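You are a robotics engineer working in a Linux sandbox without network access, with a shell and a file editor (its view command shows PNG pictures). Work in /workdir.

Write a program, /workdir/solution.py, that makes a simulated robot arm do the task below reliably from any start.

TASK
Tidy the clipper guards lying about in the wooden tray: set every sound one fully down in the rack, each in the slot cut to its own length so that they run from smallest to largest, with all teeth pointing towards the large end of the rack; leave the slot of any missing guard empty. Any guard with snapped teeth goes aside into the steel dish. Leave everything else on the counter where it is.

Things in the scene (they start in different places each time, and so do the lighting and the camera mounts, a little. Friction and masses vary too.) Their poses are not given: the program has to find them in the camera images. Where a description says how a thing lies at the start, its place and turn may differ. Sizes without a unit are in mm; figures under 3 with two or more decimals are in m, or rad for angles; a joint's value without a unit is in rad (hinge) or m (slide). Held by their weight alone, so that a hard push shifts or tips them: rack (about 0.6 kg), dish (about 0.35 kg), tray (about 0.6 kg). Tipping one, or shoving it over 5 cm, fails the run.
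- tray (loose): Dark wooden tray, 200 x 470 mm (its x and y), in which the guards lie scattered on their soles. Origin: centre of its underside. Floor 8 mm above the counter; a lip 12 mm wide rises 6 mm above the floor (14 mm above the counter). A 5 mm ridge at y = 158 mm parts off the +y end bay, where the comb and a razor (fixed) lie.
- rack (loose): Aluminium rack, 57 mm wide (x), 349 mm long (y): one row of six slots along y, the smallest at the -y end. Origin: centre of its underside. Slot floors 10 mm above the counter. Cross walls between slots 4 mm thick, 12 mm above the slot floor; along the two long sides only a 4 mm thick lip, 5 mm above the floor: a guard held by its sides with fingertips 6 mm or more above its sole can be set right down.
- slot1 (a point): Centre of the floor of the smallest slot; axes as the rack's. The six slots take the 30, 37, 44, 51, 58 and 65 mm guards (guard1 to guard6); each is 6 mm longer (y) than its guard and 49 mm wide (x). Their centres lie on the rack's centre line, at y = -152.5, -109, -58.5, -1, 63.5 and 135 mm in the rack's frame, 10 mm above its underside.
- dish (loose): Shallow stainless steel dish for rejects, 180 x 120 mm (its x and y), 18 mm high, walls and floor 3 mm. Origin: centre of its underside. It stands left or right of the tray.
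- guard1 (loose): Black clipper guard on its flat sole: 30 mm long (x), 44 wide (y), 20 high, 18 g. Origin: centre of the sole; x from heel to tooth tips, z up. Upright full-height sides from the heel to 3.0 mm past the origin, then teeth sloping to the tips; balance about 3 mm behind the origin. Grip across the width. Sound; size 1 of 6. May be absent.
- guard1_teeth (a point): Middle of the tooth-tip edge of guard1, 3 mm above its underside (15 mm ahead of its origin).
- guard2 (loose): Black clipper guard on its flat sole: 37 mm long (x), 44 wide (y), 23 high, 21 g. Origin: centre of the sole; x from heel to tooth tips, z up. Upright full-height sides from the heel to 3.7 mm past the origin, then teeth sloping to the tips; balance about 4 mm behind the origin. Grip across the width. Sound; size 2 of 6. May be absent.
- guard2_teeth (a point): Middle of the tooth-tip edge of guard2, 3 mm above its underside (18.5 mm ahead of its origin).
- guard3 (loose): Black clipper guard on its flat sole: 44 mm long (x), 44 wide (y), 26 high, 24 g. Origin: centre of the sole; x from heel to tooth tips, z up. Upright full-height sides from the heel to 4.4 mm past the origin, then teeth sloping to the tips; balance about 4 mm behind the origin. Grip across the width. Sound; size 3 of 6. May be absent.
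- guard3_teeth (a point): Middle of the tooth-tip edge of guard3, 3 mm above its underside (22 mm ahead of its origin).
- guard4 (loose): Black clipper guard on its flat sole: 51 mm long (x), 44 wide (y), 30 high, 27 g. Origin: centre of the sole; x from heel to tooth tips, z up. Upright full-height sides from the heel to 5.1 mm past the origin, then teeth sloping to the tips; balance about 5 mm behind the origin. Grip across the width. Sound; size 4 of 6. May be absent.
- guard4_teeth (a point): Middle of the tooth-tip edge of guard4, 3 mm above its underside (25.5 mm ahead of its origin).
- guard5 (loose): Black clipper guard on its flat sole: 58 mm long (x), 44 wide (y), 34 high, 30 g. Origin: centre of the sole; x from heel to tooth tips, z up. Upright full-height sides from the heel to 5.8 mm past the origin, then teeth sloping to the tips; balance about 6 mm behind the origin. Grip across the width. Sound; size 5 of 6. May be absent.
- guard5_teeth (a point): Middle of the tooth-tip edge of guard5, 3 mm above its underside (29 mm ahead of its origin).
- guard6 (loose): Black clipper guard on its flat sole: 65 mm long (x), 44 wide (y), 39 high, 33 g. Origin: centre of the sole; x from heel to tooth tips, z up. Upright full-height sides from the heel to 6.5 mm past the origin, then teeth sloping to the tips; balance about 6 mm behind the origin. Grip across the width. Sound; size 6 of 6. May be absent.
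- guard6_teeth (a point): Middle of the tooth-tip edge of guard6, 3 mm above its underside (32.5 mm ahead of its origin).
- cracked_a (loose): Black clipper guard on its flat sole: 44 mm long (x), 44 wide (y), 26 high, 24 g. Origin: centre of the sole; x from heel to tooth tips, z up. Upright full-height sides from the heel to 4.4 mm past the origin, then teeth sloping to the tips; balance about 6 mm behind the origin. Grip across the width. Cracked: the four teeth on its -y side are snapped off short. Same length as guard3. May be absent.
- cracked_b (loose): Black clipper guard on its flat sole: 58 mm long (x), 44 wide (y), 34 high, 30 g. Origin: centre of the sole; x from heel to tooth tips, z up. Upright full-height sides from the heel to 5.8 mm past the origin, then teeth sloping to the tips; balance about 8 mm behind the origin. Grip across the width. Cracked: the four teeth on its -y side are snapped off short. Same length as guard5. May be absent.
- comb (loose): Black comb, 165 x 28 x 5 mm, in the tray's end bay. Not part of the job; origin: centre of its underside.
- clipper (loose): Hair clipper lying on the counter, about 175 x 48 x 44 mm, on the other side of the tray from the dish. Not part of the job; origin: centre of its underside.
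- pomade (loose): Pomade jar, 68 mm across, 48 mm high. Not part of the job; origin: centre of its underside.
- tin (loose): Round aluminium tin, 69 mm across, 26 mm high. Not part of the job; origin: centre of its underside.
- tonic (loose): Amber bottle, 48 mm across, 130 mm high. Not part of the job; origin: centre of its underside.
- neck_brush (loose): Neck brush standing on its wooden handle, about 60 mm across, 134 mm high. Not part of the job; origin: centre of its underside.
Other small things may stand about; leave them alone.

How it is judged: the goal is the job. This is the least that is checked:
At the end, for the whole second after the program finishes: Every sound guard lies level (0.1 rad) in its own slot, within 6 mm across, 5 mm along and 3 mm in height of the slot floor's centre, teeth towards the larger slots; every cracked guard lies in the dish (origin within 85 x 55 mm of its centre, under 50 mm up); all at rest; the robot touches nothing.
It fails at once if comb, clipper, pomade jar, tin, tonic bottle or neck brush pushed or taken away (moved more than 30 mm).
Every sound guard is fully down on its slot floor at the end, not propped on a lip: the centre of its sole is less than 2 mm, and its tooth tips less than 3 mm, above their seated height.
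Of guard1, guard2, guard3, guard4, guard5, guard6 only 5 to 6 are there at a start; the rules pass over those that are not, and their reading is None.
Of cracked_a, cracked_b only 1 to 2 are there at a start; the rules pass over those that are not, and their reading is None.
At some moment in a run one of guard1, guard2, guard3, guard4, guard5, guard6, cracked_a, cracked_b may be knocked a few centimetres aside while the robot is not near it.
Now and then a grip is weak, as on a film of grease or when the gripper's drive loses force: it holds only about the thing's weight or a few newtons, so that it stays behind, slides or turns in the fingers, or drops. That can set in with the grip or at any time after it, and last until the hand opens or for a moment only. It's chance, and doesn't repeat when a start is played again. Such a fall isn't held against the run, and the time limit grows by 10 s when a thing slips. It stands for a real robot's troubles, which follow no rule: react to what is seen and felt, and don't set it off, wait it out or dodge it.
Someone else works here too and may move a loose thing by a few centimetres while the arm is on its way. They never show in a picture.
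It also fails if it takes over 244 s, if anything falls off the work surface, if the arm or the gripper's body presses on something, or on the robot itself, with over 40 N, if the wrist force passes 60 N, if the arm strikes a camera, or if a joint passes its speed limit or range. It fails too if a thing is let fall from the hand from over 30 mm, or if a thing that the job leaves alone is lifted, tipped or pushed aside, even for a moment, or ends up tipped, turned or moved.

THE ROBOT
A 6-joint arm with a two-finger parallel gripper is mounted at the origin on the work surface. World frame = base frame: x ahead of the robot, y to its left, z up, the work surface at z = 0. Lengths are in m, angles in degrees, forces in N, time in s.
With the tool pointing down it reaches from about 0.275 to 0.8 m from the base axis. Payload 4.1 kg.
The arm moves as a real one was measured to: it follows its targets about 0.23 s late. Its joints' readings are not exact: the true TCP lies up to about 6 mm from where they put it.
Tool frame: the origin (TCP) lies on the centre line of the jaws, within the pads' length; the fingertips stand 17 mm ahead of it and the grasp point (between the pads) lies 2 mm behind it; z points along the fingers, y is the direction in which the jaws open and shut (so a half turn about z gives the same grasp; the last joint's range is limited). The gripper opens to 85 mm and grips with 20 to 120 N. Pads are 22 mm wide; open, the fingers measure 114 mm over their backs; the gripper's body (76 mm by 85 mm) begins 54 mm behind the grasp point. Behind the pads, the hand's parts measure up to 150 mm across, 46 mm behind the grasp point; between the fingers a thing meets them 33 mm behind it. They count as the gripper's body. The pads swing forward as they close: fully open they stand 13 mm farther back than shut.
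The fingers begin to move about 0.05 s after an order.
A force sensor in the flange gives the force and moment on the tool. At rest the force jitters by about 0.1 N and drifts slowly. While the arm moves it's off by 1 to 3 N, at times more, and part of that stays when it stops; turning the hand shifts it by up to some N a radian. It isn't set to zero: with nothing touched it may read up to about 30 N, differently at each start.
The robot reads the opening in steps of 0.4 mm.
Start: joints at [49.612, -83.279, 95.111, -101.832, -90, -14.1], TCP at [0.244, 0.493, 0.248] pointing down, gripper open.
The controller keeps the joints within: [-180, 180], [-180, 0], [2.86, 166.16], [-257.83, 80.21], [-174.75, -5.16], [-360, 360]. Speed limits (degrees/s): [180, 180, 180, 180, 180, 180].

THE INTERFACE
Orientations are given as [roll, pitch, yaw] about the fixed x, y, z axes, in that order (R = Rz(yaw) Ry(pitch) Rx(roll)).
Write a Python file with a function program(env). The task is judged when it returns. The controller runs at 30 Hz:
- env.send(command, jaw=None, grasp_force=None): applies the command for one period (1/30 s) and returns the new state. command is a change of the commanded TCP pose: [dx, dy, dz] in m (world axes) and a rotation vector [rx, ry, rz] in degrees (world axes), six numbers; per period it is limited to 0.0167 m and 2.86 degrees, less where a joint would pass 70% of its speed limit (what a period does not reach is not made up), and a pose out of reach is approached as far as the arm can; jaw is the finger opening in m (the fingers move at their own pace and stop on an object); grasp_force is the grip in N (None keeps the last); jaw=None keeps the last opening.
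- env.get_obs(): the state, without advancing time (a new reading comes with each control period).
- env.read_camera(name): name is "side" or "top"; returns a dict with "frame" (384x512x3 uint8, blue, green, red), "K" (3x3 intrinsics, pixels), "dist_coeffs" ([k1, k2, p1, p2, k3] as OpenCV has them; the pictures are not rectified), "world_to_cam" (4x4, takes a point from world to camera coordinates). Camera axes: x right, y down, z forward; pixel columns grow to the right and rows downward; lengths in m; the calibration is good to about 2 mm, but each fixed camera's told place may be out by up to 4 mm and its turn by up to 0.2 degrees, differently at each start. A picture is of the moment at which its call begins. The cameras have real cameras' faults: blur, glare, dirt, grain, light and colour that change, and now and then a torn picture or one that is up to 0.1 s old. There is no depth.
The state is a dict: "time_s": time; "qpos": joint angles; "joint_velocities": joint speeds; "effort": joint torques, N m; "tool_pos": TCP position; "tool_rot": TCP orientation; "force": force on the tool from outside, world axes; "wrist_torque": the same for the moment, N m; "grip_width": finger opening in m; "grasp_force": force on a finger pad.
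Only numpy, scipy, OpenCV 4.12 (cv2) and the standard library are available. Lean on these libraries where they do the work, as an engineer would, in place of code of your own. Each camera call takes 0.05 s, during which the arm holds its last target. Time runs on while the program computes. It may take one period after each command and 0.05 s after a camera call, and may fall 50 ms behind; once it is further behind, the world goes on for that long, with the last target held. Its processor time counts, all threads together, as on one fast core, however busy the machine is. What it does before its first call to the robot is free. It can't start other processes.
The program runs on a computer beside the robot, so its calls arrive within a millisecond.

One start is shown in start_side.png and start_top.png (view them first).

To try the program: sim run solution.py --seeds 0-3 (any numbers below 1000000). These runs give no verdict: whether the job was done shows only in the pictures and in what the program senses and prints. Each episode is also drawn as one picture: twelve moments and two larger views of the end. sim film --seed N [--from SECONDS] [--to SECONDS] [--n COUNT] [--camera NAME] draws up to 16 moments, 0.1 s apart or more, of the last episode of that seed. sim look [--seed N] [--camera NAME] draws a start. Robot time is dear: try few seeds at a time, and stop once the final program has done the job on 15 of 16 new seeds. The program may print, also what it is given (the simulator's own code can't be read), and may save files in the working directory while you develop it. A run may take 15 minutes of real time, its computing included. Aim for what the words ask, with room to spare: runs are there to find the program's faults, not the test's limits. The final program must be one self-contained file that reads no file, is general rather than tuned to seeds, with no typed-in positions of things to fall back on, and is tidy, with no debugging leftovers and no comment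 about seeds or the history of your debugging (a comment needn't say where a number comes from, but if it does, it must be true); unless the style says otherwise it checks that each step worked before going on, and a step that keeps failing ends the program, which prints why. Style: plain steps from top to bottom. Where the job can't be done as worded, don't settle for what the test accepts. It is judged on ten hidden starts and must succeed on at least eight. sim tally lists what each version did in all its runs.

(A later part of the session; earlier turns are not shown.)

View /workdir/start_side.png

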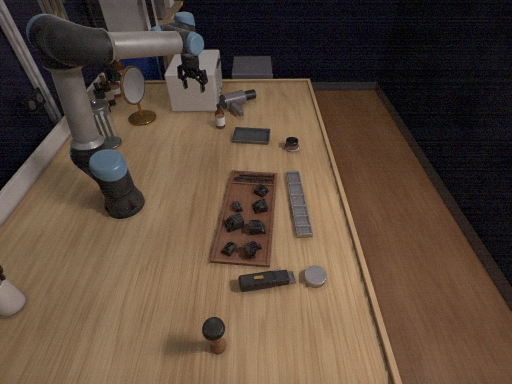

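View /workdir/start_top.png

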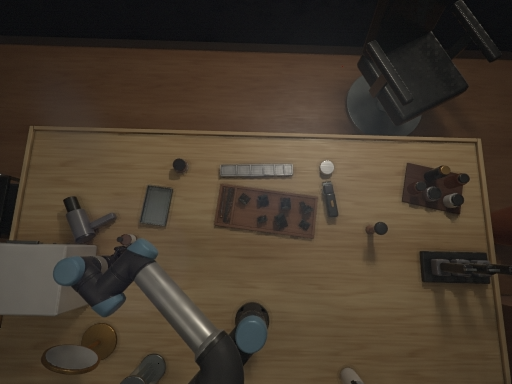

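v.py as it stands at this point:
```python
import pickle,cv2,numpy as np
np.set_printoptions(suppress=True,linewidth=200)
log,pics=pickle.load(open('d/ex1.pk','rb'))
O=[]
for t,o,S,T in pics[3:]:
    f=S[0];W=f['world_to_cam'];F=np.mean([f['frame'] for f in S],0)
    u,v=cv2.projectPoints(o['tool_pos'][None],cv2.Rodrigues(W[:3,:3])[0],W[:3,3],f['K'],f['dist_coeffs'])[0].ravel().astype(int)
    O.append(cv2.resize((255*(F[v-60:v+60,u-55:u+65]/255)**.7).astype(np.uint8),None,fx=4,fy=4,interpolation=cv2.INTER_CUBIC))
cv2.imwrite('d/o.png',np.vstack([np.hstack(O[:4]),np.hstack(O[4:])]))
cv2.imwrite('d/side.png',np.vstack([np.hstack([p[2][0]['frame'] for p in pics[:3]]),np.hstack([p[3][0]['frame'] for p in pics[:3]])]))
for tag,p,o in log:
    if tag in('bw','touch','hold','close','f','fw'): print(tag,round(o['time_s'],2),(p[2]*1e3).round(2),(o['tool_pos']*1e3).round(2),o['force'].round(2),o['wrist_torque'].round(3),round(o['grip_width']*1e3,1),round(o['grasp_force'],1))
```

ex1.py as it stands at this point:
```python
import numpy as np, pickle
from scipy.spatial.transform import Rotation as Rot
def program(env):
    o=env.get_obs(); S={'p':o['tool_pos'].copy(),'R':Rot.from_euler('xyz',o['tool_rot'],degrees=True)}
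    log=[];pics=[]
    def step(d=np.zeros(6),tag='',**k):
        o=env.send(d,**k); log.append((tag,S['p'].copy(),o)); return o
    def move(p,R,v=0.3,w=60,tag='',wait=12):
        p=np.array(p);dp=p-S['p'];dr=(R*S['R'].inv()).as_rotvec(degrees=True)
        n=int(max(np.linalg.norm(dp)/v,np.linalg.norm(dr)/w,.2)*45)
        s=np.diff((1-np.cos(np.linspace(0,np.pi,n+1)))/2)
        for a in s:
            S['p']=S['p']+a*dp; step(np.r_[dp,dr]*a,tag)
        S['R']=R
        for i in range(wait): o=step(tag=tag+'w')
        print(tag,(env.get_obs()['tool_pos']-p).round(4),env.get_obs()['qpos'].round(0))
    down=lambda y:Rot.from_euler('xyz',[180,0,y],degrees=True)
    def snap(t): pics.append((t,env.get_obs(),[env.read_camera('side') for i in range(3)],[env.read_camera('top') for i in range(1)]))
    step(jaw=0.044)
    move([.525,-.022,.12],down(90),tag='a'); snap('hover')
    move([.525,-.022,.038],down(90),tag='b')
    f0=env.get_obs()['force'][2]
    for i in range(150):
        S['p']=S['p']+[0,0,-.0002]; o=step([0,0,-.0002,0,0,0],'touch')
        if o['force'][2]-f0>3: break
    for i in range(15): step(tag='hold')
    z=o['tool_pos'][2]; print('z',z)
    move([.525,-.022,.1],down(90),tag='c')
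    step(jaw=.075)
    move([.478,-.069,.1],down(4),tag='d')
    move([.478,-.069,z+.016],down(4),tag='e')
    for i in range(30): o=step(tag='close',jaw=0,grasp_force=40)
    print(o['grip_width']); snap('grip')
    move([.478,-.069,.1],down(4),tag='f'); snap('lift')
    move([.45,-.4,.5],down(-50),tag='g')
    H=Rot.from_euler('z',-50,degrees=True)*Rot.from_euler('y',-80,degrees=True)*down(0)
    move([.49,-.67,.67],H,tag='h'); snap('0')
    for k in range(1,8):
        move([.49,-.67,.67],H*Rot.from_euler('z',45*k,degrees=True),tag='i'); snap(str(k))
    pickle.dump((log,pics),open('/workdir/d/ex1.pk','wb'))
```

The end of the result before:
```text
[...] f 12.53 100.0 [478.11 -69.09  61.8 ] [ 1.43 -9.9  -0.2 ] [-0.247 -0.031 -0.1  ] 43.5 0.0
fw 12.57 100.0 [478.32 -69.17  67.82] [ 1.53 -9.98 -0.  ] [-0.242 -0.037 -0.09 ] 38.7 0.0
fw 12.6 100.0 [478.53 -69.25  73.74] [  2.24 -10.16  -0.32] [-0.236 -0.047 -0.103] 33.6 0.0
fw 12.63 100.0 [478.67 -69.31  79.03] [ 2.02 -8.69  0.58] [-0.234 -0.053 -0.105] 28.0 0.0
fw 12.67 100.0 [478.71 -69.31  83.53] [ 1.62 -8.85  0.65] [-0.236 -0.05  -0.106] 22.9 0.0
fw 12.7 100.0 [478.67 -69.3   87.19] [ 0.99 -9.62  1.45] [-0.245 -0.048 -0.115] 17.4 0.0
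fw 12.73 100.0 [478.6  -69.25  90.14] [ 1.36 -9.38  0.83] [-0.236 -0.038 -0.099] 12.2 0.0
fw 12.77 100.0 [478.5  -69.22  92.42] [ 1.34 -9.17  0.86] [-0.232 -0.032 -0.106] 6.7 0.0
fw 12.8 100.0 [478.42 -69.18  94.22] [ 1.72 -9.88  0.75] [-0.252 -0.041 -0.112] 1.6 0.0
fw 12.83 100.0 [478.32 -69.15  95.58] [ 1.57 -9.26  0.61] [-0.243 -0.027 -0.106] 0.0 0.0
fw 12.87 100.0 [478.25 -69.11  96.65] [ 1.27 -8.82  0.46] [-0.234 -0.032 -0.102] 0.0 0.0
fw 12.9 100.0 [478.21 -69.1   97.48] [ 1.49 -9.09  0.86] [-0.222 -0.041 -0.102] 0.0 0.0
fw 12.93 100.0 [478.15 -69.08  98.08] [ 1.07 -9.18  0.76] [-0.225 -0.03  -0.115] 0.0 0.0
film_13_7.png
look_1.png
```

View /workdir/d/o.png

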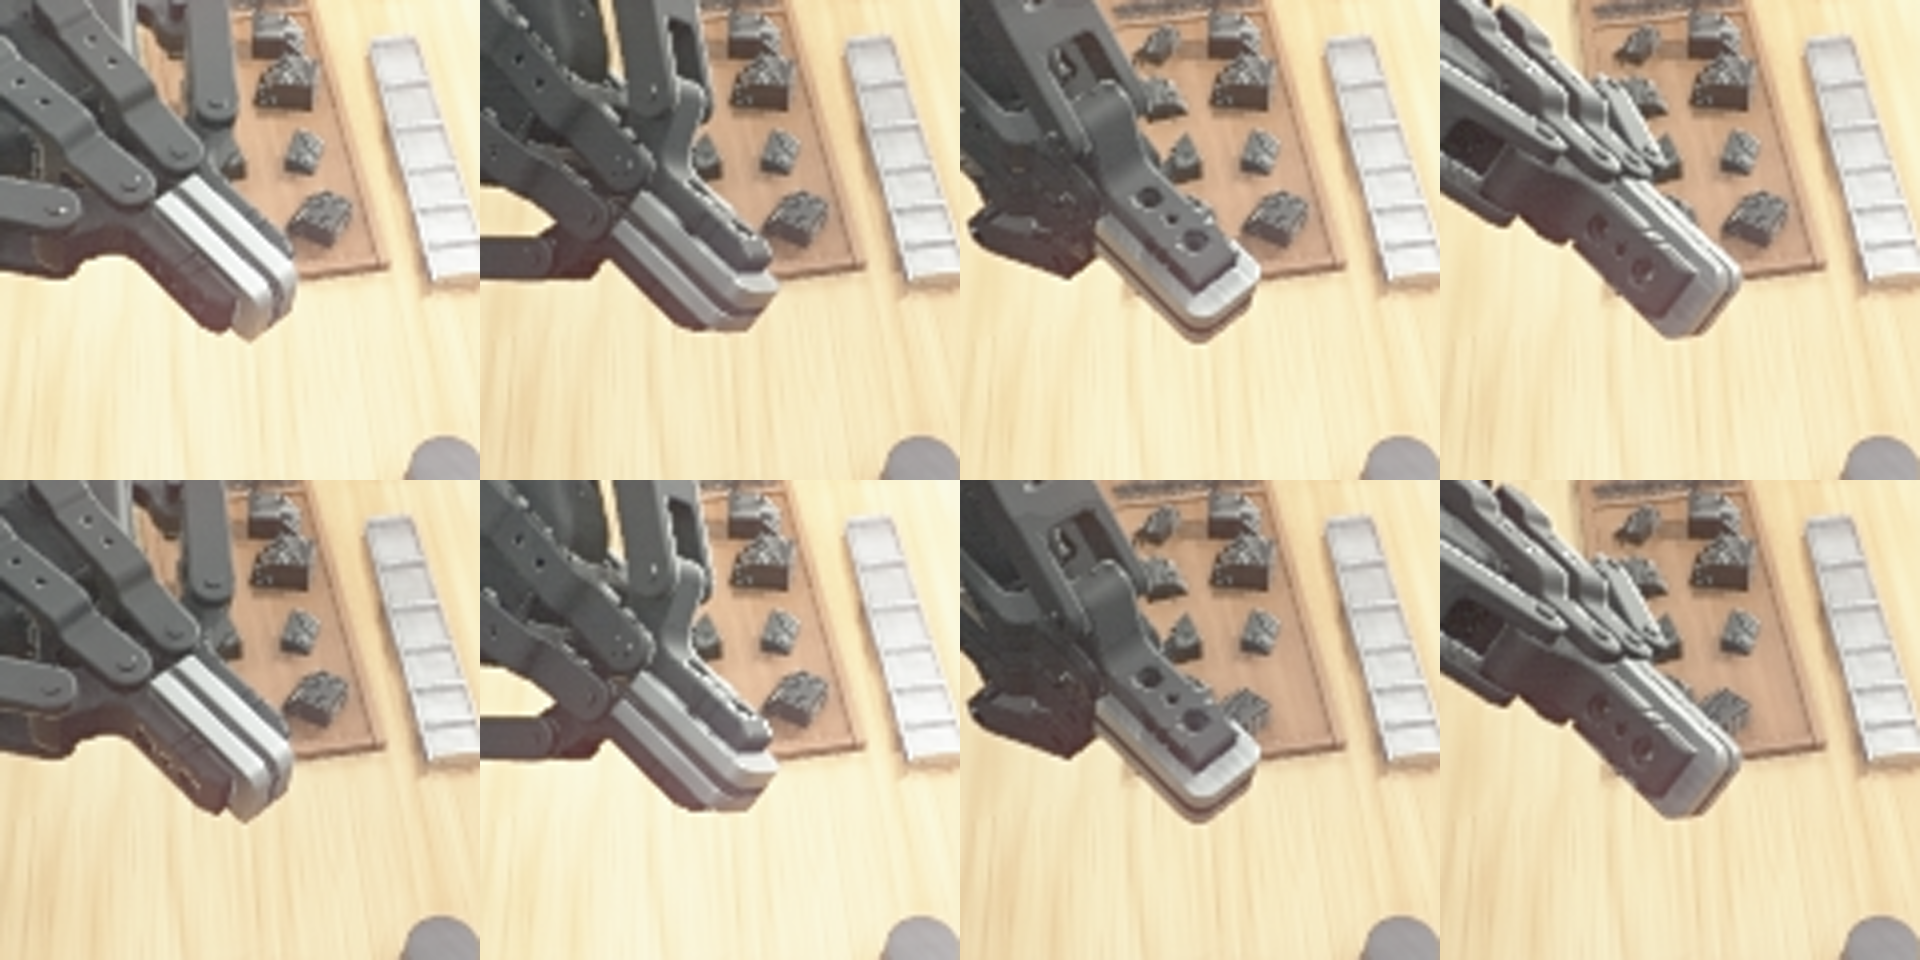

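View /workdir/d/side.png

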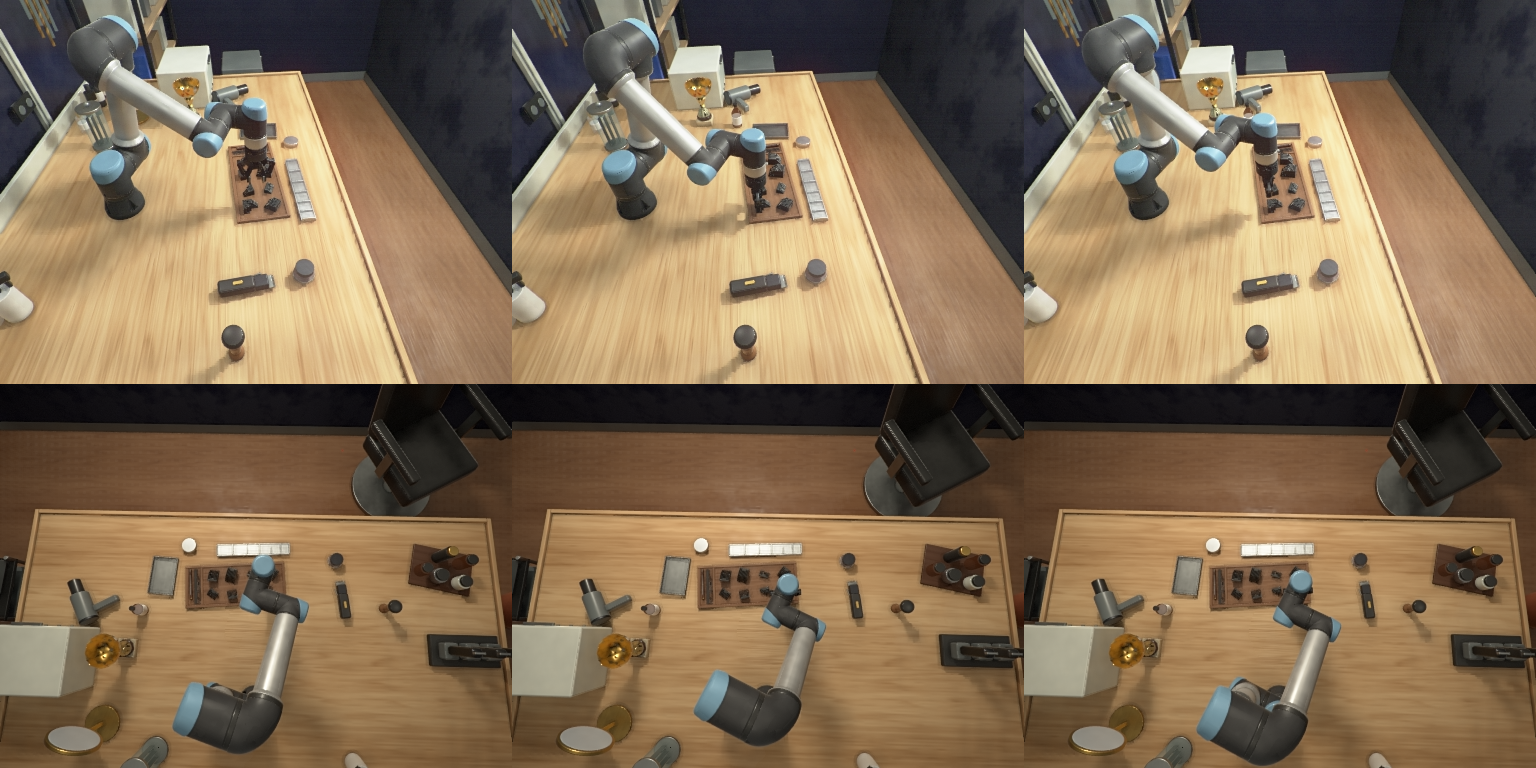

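```bash
cd /workdir; python3 - <<'E'
s=open('ex1.py').read()
a=s.index("    step(jaw=0.044)");b=s.index("    step(jaw=.075)")
s=s[:a]+"    z=.027\n"+s[b:]
s=s.replace("z+.016","z+.014").replace("range(1,8)","range(1,8)").replace(".478,-.069,.1],down(4),tag='d'",".478,-.069,.12],down(4),tag='d'")
open('ex1.py','w').write(s)
E
sim run ex1.py --seeds 7 | head -8; sed -i 's/pics\[3:\]/pics[2:]/; /^for tag,p,o/,$d' v.py; python3 v.py
```

View /workdir/d/o.png

```text
seed 7: ran (25.13 s)
  peaks (forces smoothed over 0.04 s; joint_speed as a share of its limit): {'wrist_N': 8.74, 'joint_speed': 0.45}
  printed:
    d [-0.0002  0.0004  0.0001] [ -24.  -86.  118. -122.  -90.  -28.]
    e [ 0.     -0.      0.0021] [ -24.  -78.  123. -135.  -90.  -28.]
    0.043055
    f [ 0.0002 -0.0001 -0.002 ] [ -24.  -84.  120. -126.  -90.  -28.]
    g [ 0.      0.0003 -0.0005] [-54. -70.  40. -60. -90.  -5.]
```

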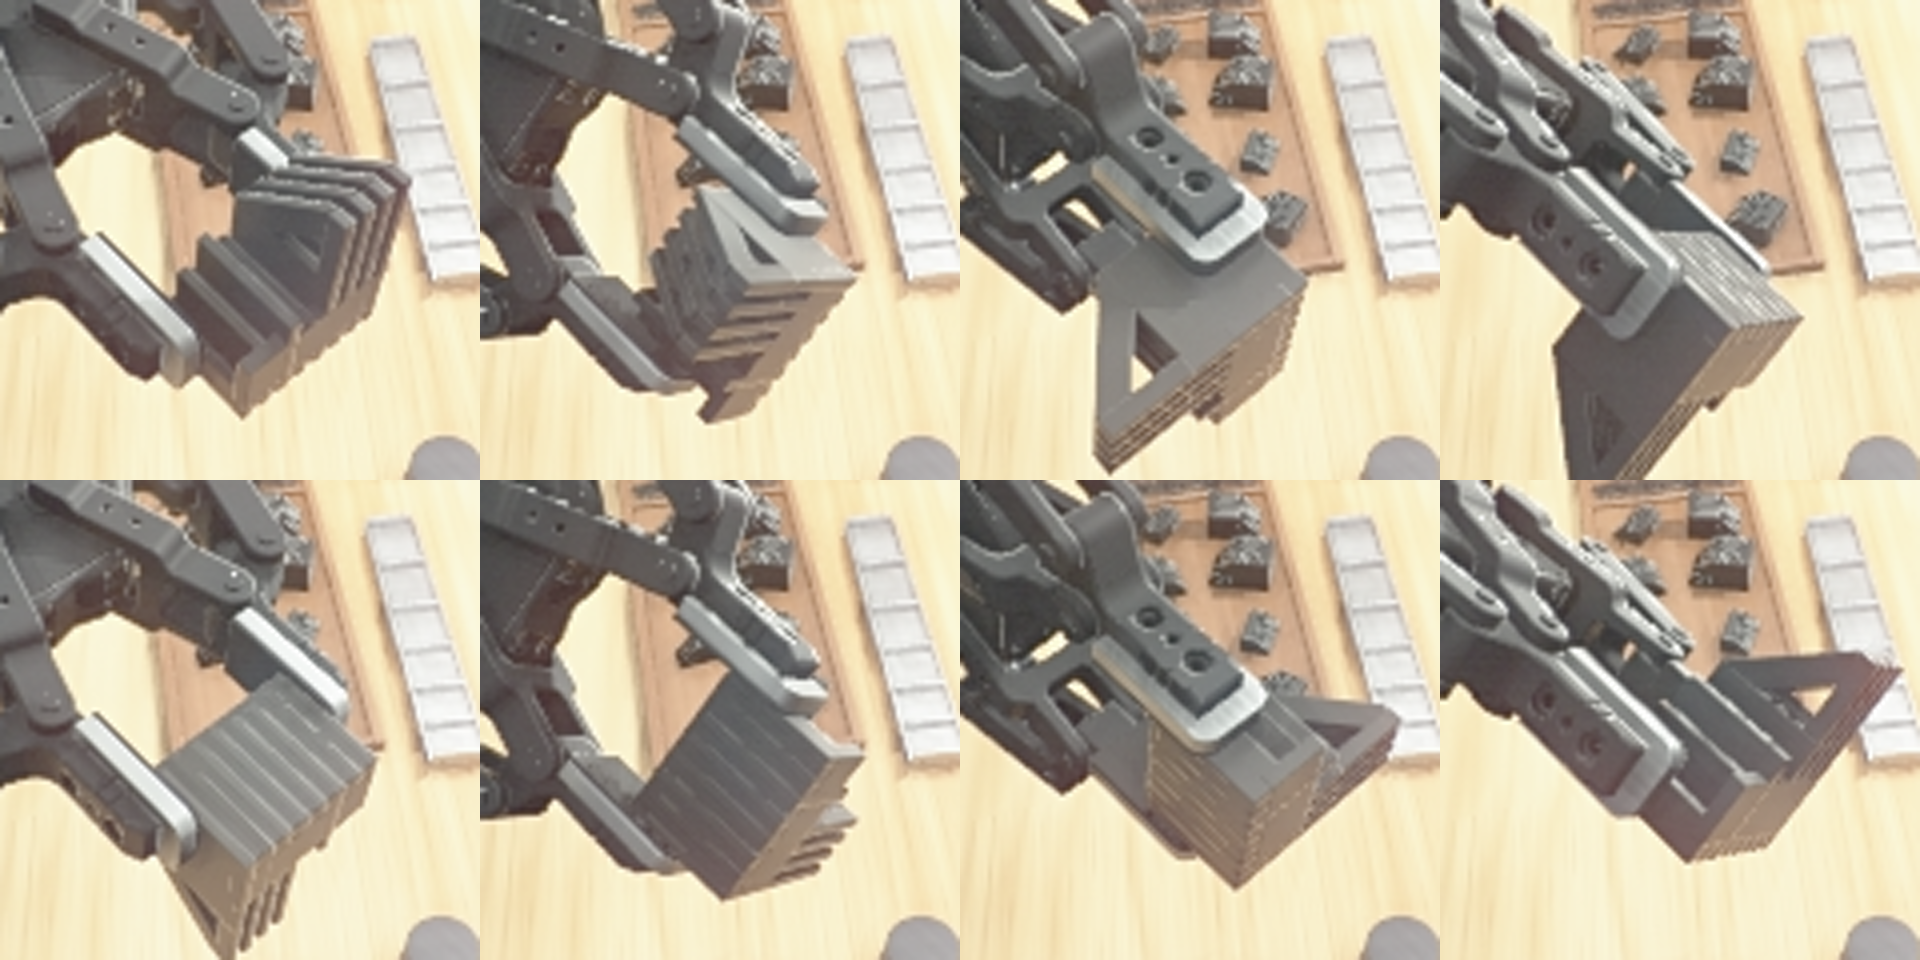

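```bash
cd /workdir; cp v.py v_ex1.py; cat > vis.py <<'E'
"""Sort clipper guards from a tray into a rack, and cracked ones into a dish.

Lengths are in mm and angles in radians, except where the robot's interface is called.
"""
from dataclasses import dataclass, replace

import cv2
import numpy as np
from scipy import ndimage
from scipy.optimize import linear_sum_assignment
from scipy.spatial.transform import Rotation

cv2.setNumThreads(1)

# ---------------------------------------------------------------- the things

SIZES = {"guard1": (30, 20), "guard2": (37, 23), "guard3": (44, 26), "guard4": (51, 30),
         "guard5": (58, 34), "guard6": (65, 39), "cracked_a": (44, 26), "cracked_b": (58, 34)}
SLOT_Y = {"guard1": -152.5, "guard2": -109, "guard3": -58.5,
          "guard4": -1, "guard5": 63.5, "guard6": 135}
WIDTH = 44
TIP_HEIGHT = 5
STUB = 0.3                    # share of the length that is left where teeth are snapped
TRAY_FLOOR, SLOT_FLOOR, DISH_FLOOR = 8, 10, 3
LIP, WALL = 5, 12             # heights above the slot floor
OUTLINES = {"tray": (200, 470, 14), "rack": (57, 349, 15), "dish": (180, 120, 18)}


def turn(yaw):
    c, s = np.cos(yaw), np.sin(yaw)
    return np.array([[c, -s, 0], [s, c, 0], [0, 0, 1]])


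def wrap(angle):
    return (angle + np.pi) % (2 * np.pi) - np.pi


@dataclass
class Thing:
    name: str
    pos: np.ndarray
    rot: np.ndarray

    @property
    def yaw(self):
        """Heading of the x axis, read from the y axis so that pitch does not matter."""
        return np.arctan2(-self.rot[0, 1], self.rot[1, 1])

    def world(self, points):
        return np.asarray(points, float) @ self.rot.T + self.pos

    def local(self, points):
        return (np.asarray(points, float) - self.pos) @ self.rot

    def moved(self, step):
        """Shifted by step = [x, y, turn about z], or with [z, turn about x, y] added."""
        x, y, rz, z, rx, ry = np.pad(step, (0, 6 - len(step)))
        return Thing(self.name, self.pos + [x, y, z],
                     cv2.Rodrigues(np.array([rx, ry, rz], float))[0] @ self.rot)


def prism(profile, y0, y1):
    """Corners of an (x, z) profile drawn out from y0 to y1."""
    return np.array([(x, y, z) for y in (y0, y1) for x, z in profile], float)


def box(x0, x1, y0, y1, z0, z1):
    return prism([(x0, z0), (x1, z0), (x1, z1), (x0, z1)], y0, y1)


def guard_parts(name):
    length, height = SIZES[name]
    heel, side = -length / 2, WIDTH / 2
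    profile = [(heel, 0), (-heel, 0), (-heel, TIP_HEIGHT), (0.1 * length, height), (heel, height)]
    if name in SLOT_Y:
        return [prism(profile, -side, side)]
    return [prism(profile, 0, side), box(heel, heel + STUB * length, -side, 0, 0, height)]


def rack_parts():
    ends = [y - SIZES[name][0] / 2 - 5 for name, y in SLOT_Y.items()] + [172.5]
    return ([box(-28.5, 28.5, -174.5, 174.5, 0, SLOT_FLOOR)]
            + [box(x - 2, x + 2, -174.5, 174.5, SLOT_FLOOR, SLOT_FLOOR + LIP) for x in (26.5, -26.5)]
            + [box(-28.5, 28.5, y - 2, y + 2, SLOT_FLOOR, SLOT_FLOOR + WALL) for y in ends])


PARTS = {name: guard_parts(name) for name in SIZES}
PARTS["rack"] = rack_parts()
for _name in ("tray", "dish"):
    _x, _y, _z = OUTLINES[_name]
    PARTS[_name] = [box(-_x / 2, _x / 2, -_y / 2, _y / 2, 0, _z)]

# ---------------------------------------------------------------- cameras

class View:
    """One camera's picture as brightness and redness, with its projection."""

    def __init__(self, shots):
        frames = np.array([s["frame"] for s in shots], np.float32)
        gain = frames[:, ::4, ::4].mean(axis=(1, 2), keepdims=True)
        frames *= np.median(gain, axis=0) / gain
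        frames.sort(axis=0)
        self.image = frames[1:-1].mean(axis=0)
        blue, green, red = cv2.split(self.image)
        self.channels = np.dstack([0.114 * blue + 0.587 * green + 0.299 * red, red - blue])
        self.K, self.dist = shots[0]["K"], shots[0]["dist_coeffs"]
        self.rot, self.shift = shots[0]["world_to_cam"][:3, :3], shots[0]["world_to_cam"][:3, 3] * 1000
        self.centre = -self.rot.T @ self.shift
        self.fix = np.zeros((3, 3))

    def project(self, points):
        p = np.asarray(points, float)
        p = p + p[..., :2] @ self.fix[:2] + self.fix[2]
        c = p @ self.rot.T + self.shift
        x, y = c[..., 0] / c[..., 2], c[..., 1] / c[..., 2]
        k1, k2, p1, p2, k3 = self.dist
        r = x * x + y * y
        radial = 1 + r * (k1 + r * (k2 + r * k3))
        u = x * radial + 2 * p1 * x * y + p2 * (r + 2 * x * x)
        v = y * radial + 2 * p2 * x * y + p1 * (r + 2 * y * y)
        return np.stack([u * self.K[0, 0] + self.K[0, 2], v * self.K[1, 1] + self.K[1, 2]], -1)

    def sample(self, image, points):
        return cv2.remap(image, self.project(points).astype(np.float32), None,
                         cv2.INTER_LINEAR, borderMode=cv2.BORDER_REPLICATE)


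CELL = 4
GRID = np.dstack(np.meshgrid(np.arange(280, 860, CELL), np.arange(-640, 640, CELL), [0],
                             indexing="ij")).astype(float)


def find_outline(views, name):
    """Coarse pose of the tray (dark), or of the rack or dish (grey), on the pale wood."""
    size_x, size_y, height = OUTLINES[name]
    maps = []
    for view in views:
        bright, redness = cv2.split(view.channels)
        feature = np.log(bright + 10) if name == "tray" else redness / (bright + 30)
        maps.append(view.sample(feature, GRID + [0, 0, height]))
    best = (-1, None)
    for yaw in np.radians(np.arange(-30, 31, 3)):
        reach = (np.abs(turn(yaw)[:2, :2]) @ [size_x / 2 + 16, size_y / 2 + 16] / CELL).astype(int)
        cells = np.dstack(np.mgrid[-reach[0]:reach[0] + 1, -reach[1]:reach[1] + 1]) * CELL
        outside = (np.abs(cells @ turn(yaw)[:2, :2]) - [size_x / 2, size_y / 2]).max(axis=2)
        template = np.clip(outside / CELL, -1, 1).astype(np.float32)
        band = ((outside < 16) & (outside > -24)).astype(np.float32)
        score = np.mean([cv2.matchTemplate(m, template, cv2.TM_CCOEFF_NORMED, mask=band)
                         for m in maps], axis=0)
        _, top, _, (j, i) = cv2.minMaxLoc(np.nan_to_num(score, posinf=0))
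        if top > best[0]:
            best = (top, Thing(name, GRID[i + reach[0], j + reach[1]].copy(), turn(yaw)))
    return best
E
cat > t1.py <<'E'
from vis import *
import pickle,time
for s in range(12):
    D=pickle.load(open('d/cap%d.pk'%s,'rb'))
    t=time.process_time();V=[View(D[c][:5]) for c in ('top','side')];t1=time.process_time()
    print(s,[(n,round(r[0],2),r[1].pos[:2],round(np.degrees(r[1].yaw))) for n in OUTLINES for r in [find_outline(V,n)]],round(t1-t,2),round(time.process_time()-t1,2))
E
export OMP_NUM_THREADS=1 OPENBLAS_NUM_THREADS=1; python3 t1.py
```

```text
0 [('tray', 0.71, array([496.,  12.]), -3), ('rack', 0.91, array([688.,  32.]), 3), ('dish', 0.96, array([ 420., -304.]), -9)] 0.28 6.07
1 [('tray', 0.68, array([516.,   8.]), 3), ('rack', 0.95, array([684.,  68.]), 0), ('dish', 0.86, array([528., 348.]), 3)] 0.1 6.83
2 [('tray', 0.71, array([ 488., -124.]), -6), ('rack', 0.94, array([708.,  28.]), -3), ('dish', 0.95, array([ 536., -468.]), -6)] 0.11 6.09
3 [('tray', 0.75, array([472., -40.]), -6), ('rack', 0.95, array([692.,  16.]), -3), ('dish', 0.96, array([ 524., -368.]), 0)] 0.1 5.69
4 [('tray', 0.66, array([484., -96.]), -9), ('rack', 0.97, array([680., -12.]), -3), ('dish', 0.94, array([504., 280.]), -3)] 0.11 5.9
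5 [('tray', 0.68, array([488., 100.]), 6), ('rack', 0.95, array([704.,  64.]), -3), ('dish', 0.94, array([ 552., -288.]), -6)] 0.1 6.1
6 [('tray', 0.71, array([ 480., -116.]), -12), ('rack', 0.93, array([708.,  16.]), 0), ('dish', 0.96, array([ 472., -476.]), 6)] 0.1 5.94
7 [('tray', 0.79, array([516., 100.]), 3), ('rack', 0.95, array([692.,  32.]), 3), ('dish', 0.92, array([556., 448.]), -3)] 0.1 5.37
8 [('tray', 0.76, array([516.,  20.]), 3), ('rack', 0.96, array([692.,  28.]), 0), ('dish', 0.95, array([ 412., -376.]), -3)] 0.1 5.44
9 [('tray', 0.58, array([492., -36.]), 9), ('rack', 0.87, array([700.,  44.]), 3), ('dish', 0.95, array([ 456., -396.]), -9)] 0.16 7.26
10 [('tray', 0.6, array([508., -40.]), -6), ('rack', 0.95, array([704.,  52.]), 3), ('dish', 0.9, array([524., 304.]), -3)] 0.15 6.87
11 [('tray', 0.67, array([480., -44.]), -6), ('rack', 0.91, array([668., 120.]), -3), ('dish', 0.92, array([540., 380.]), 0)] 0.18 6.37
```

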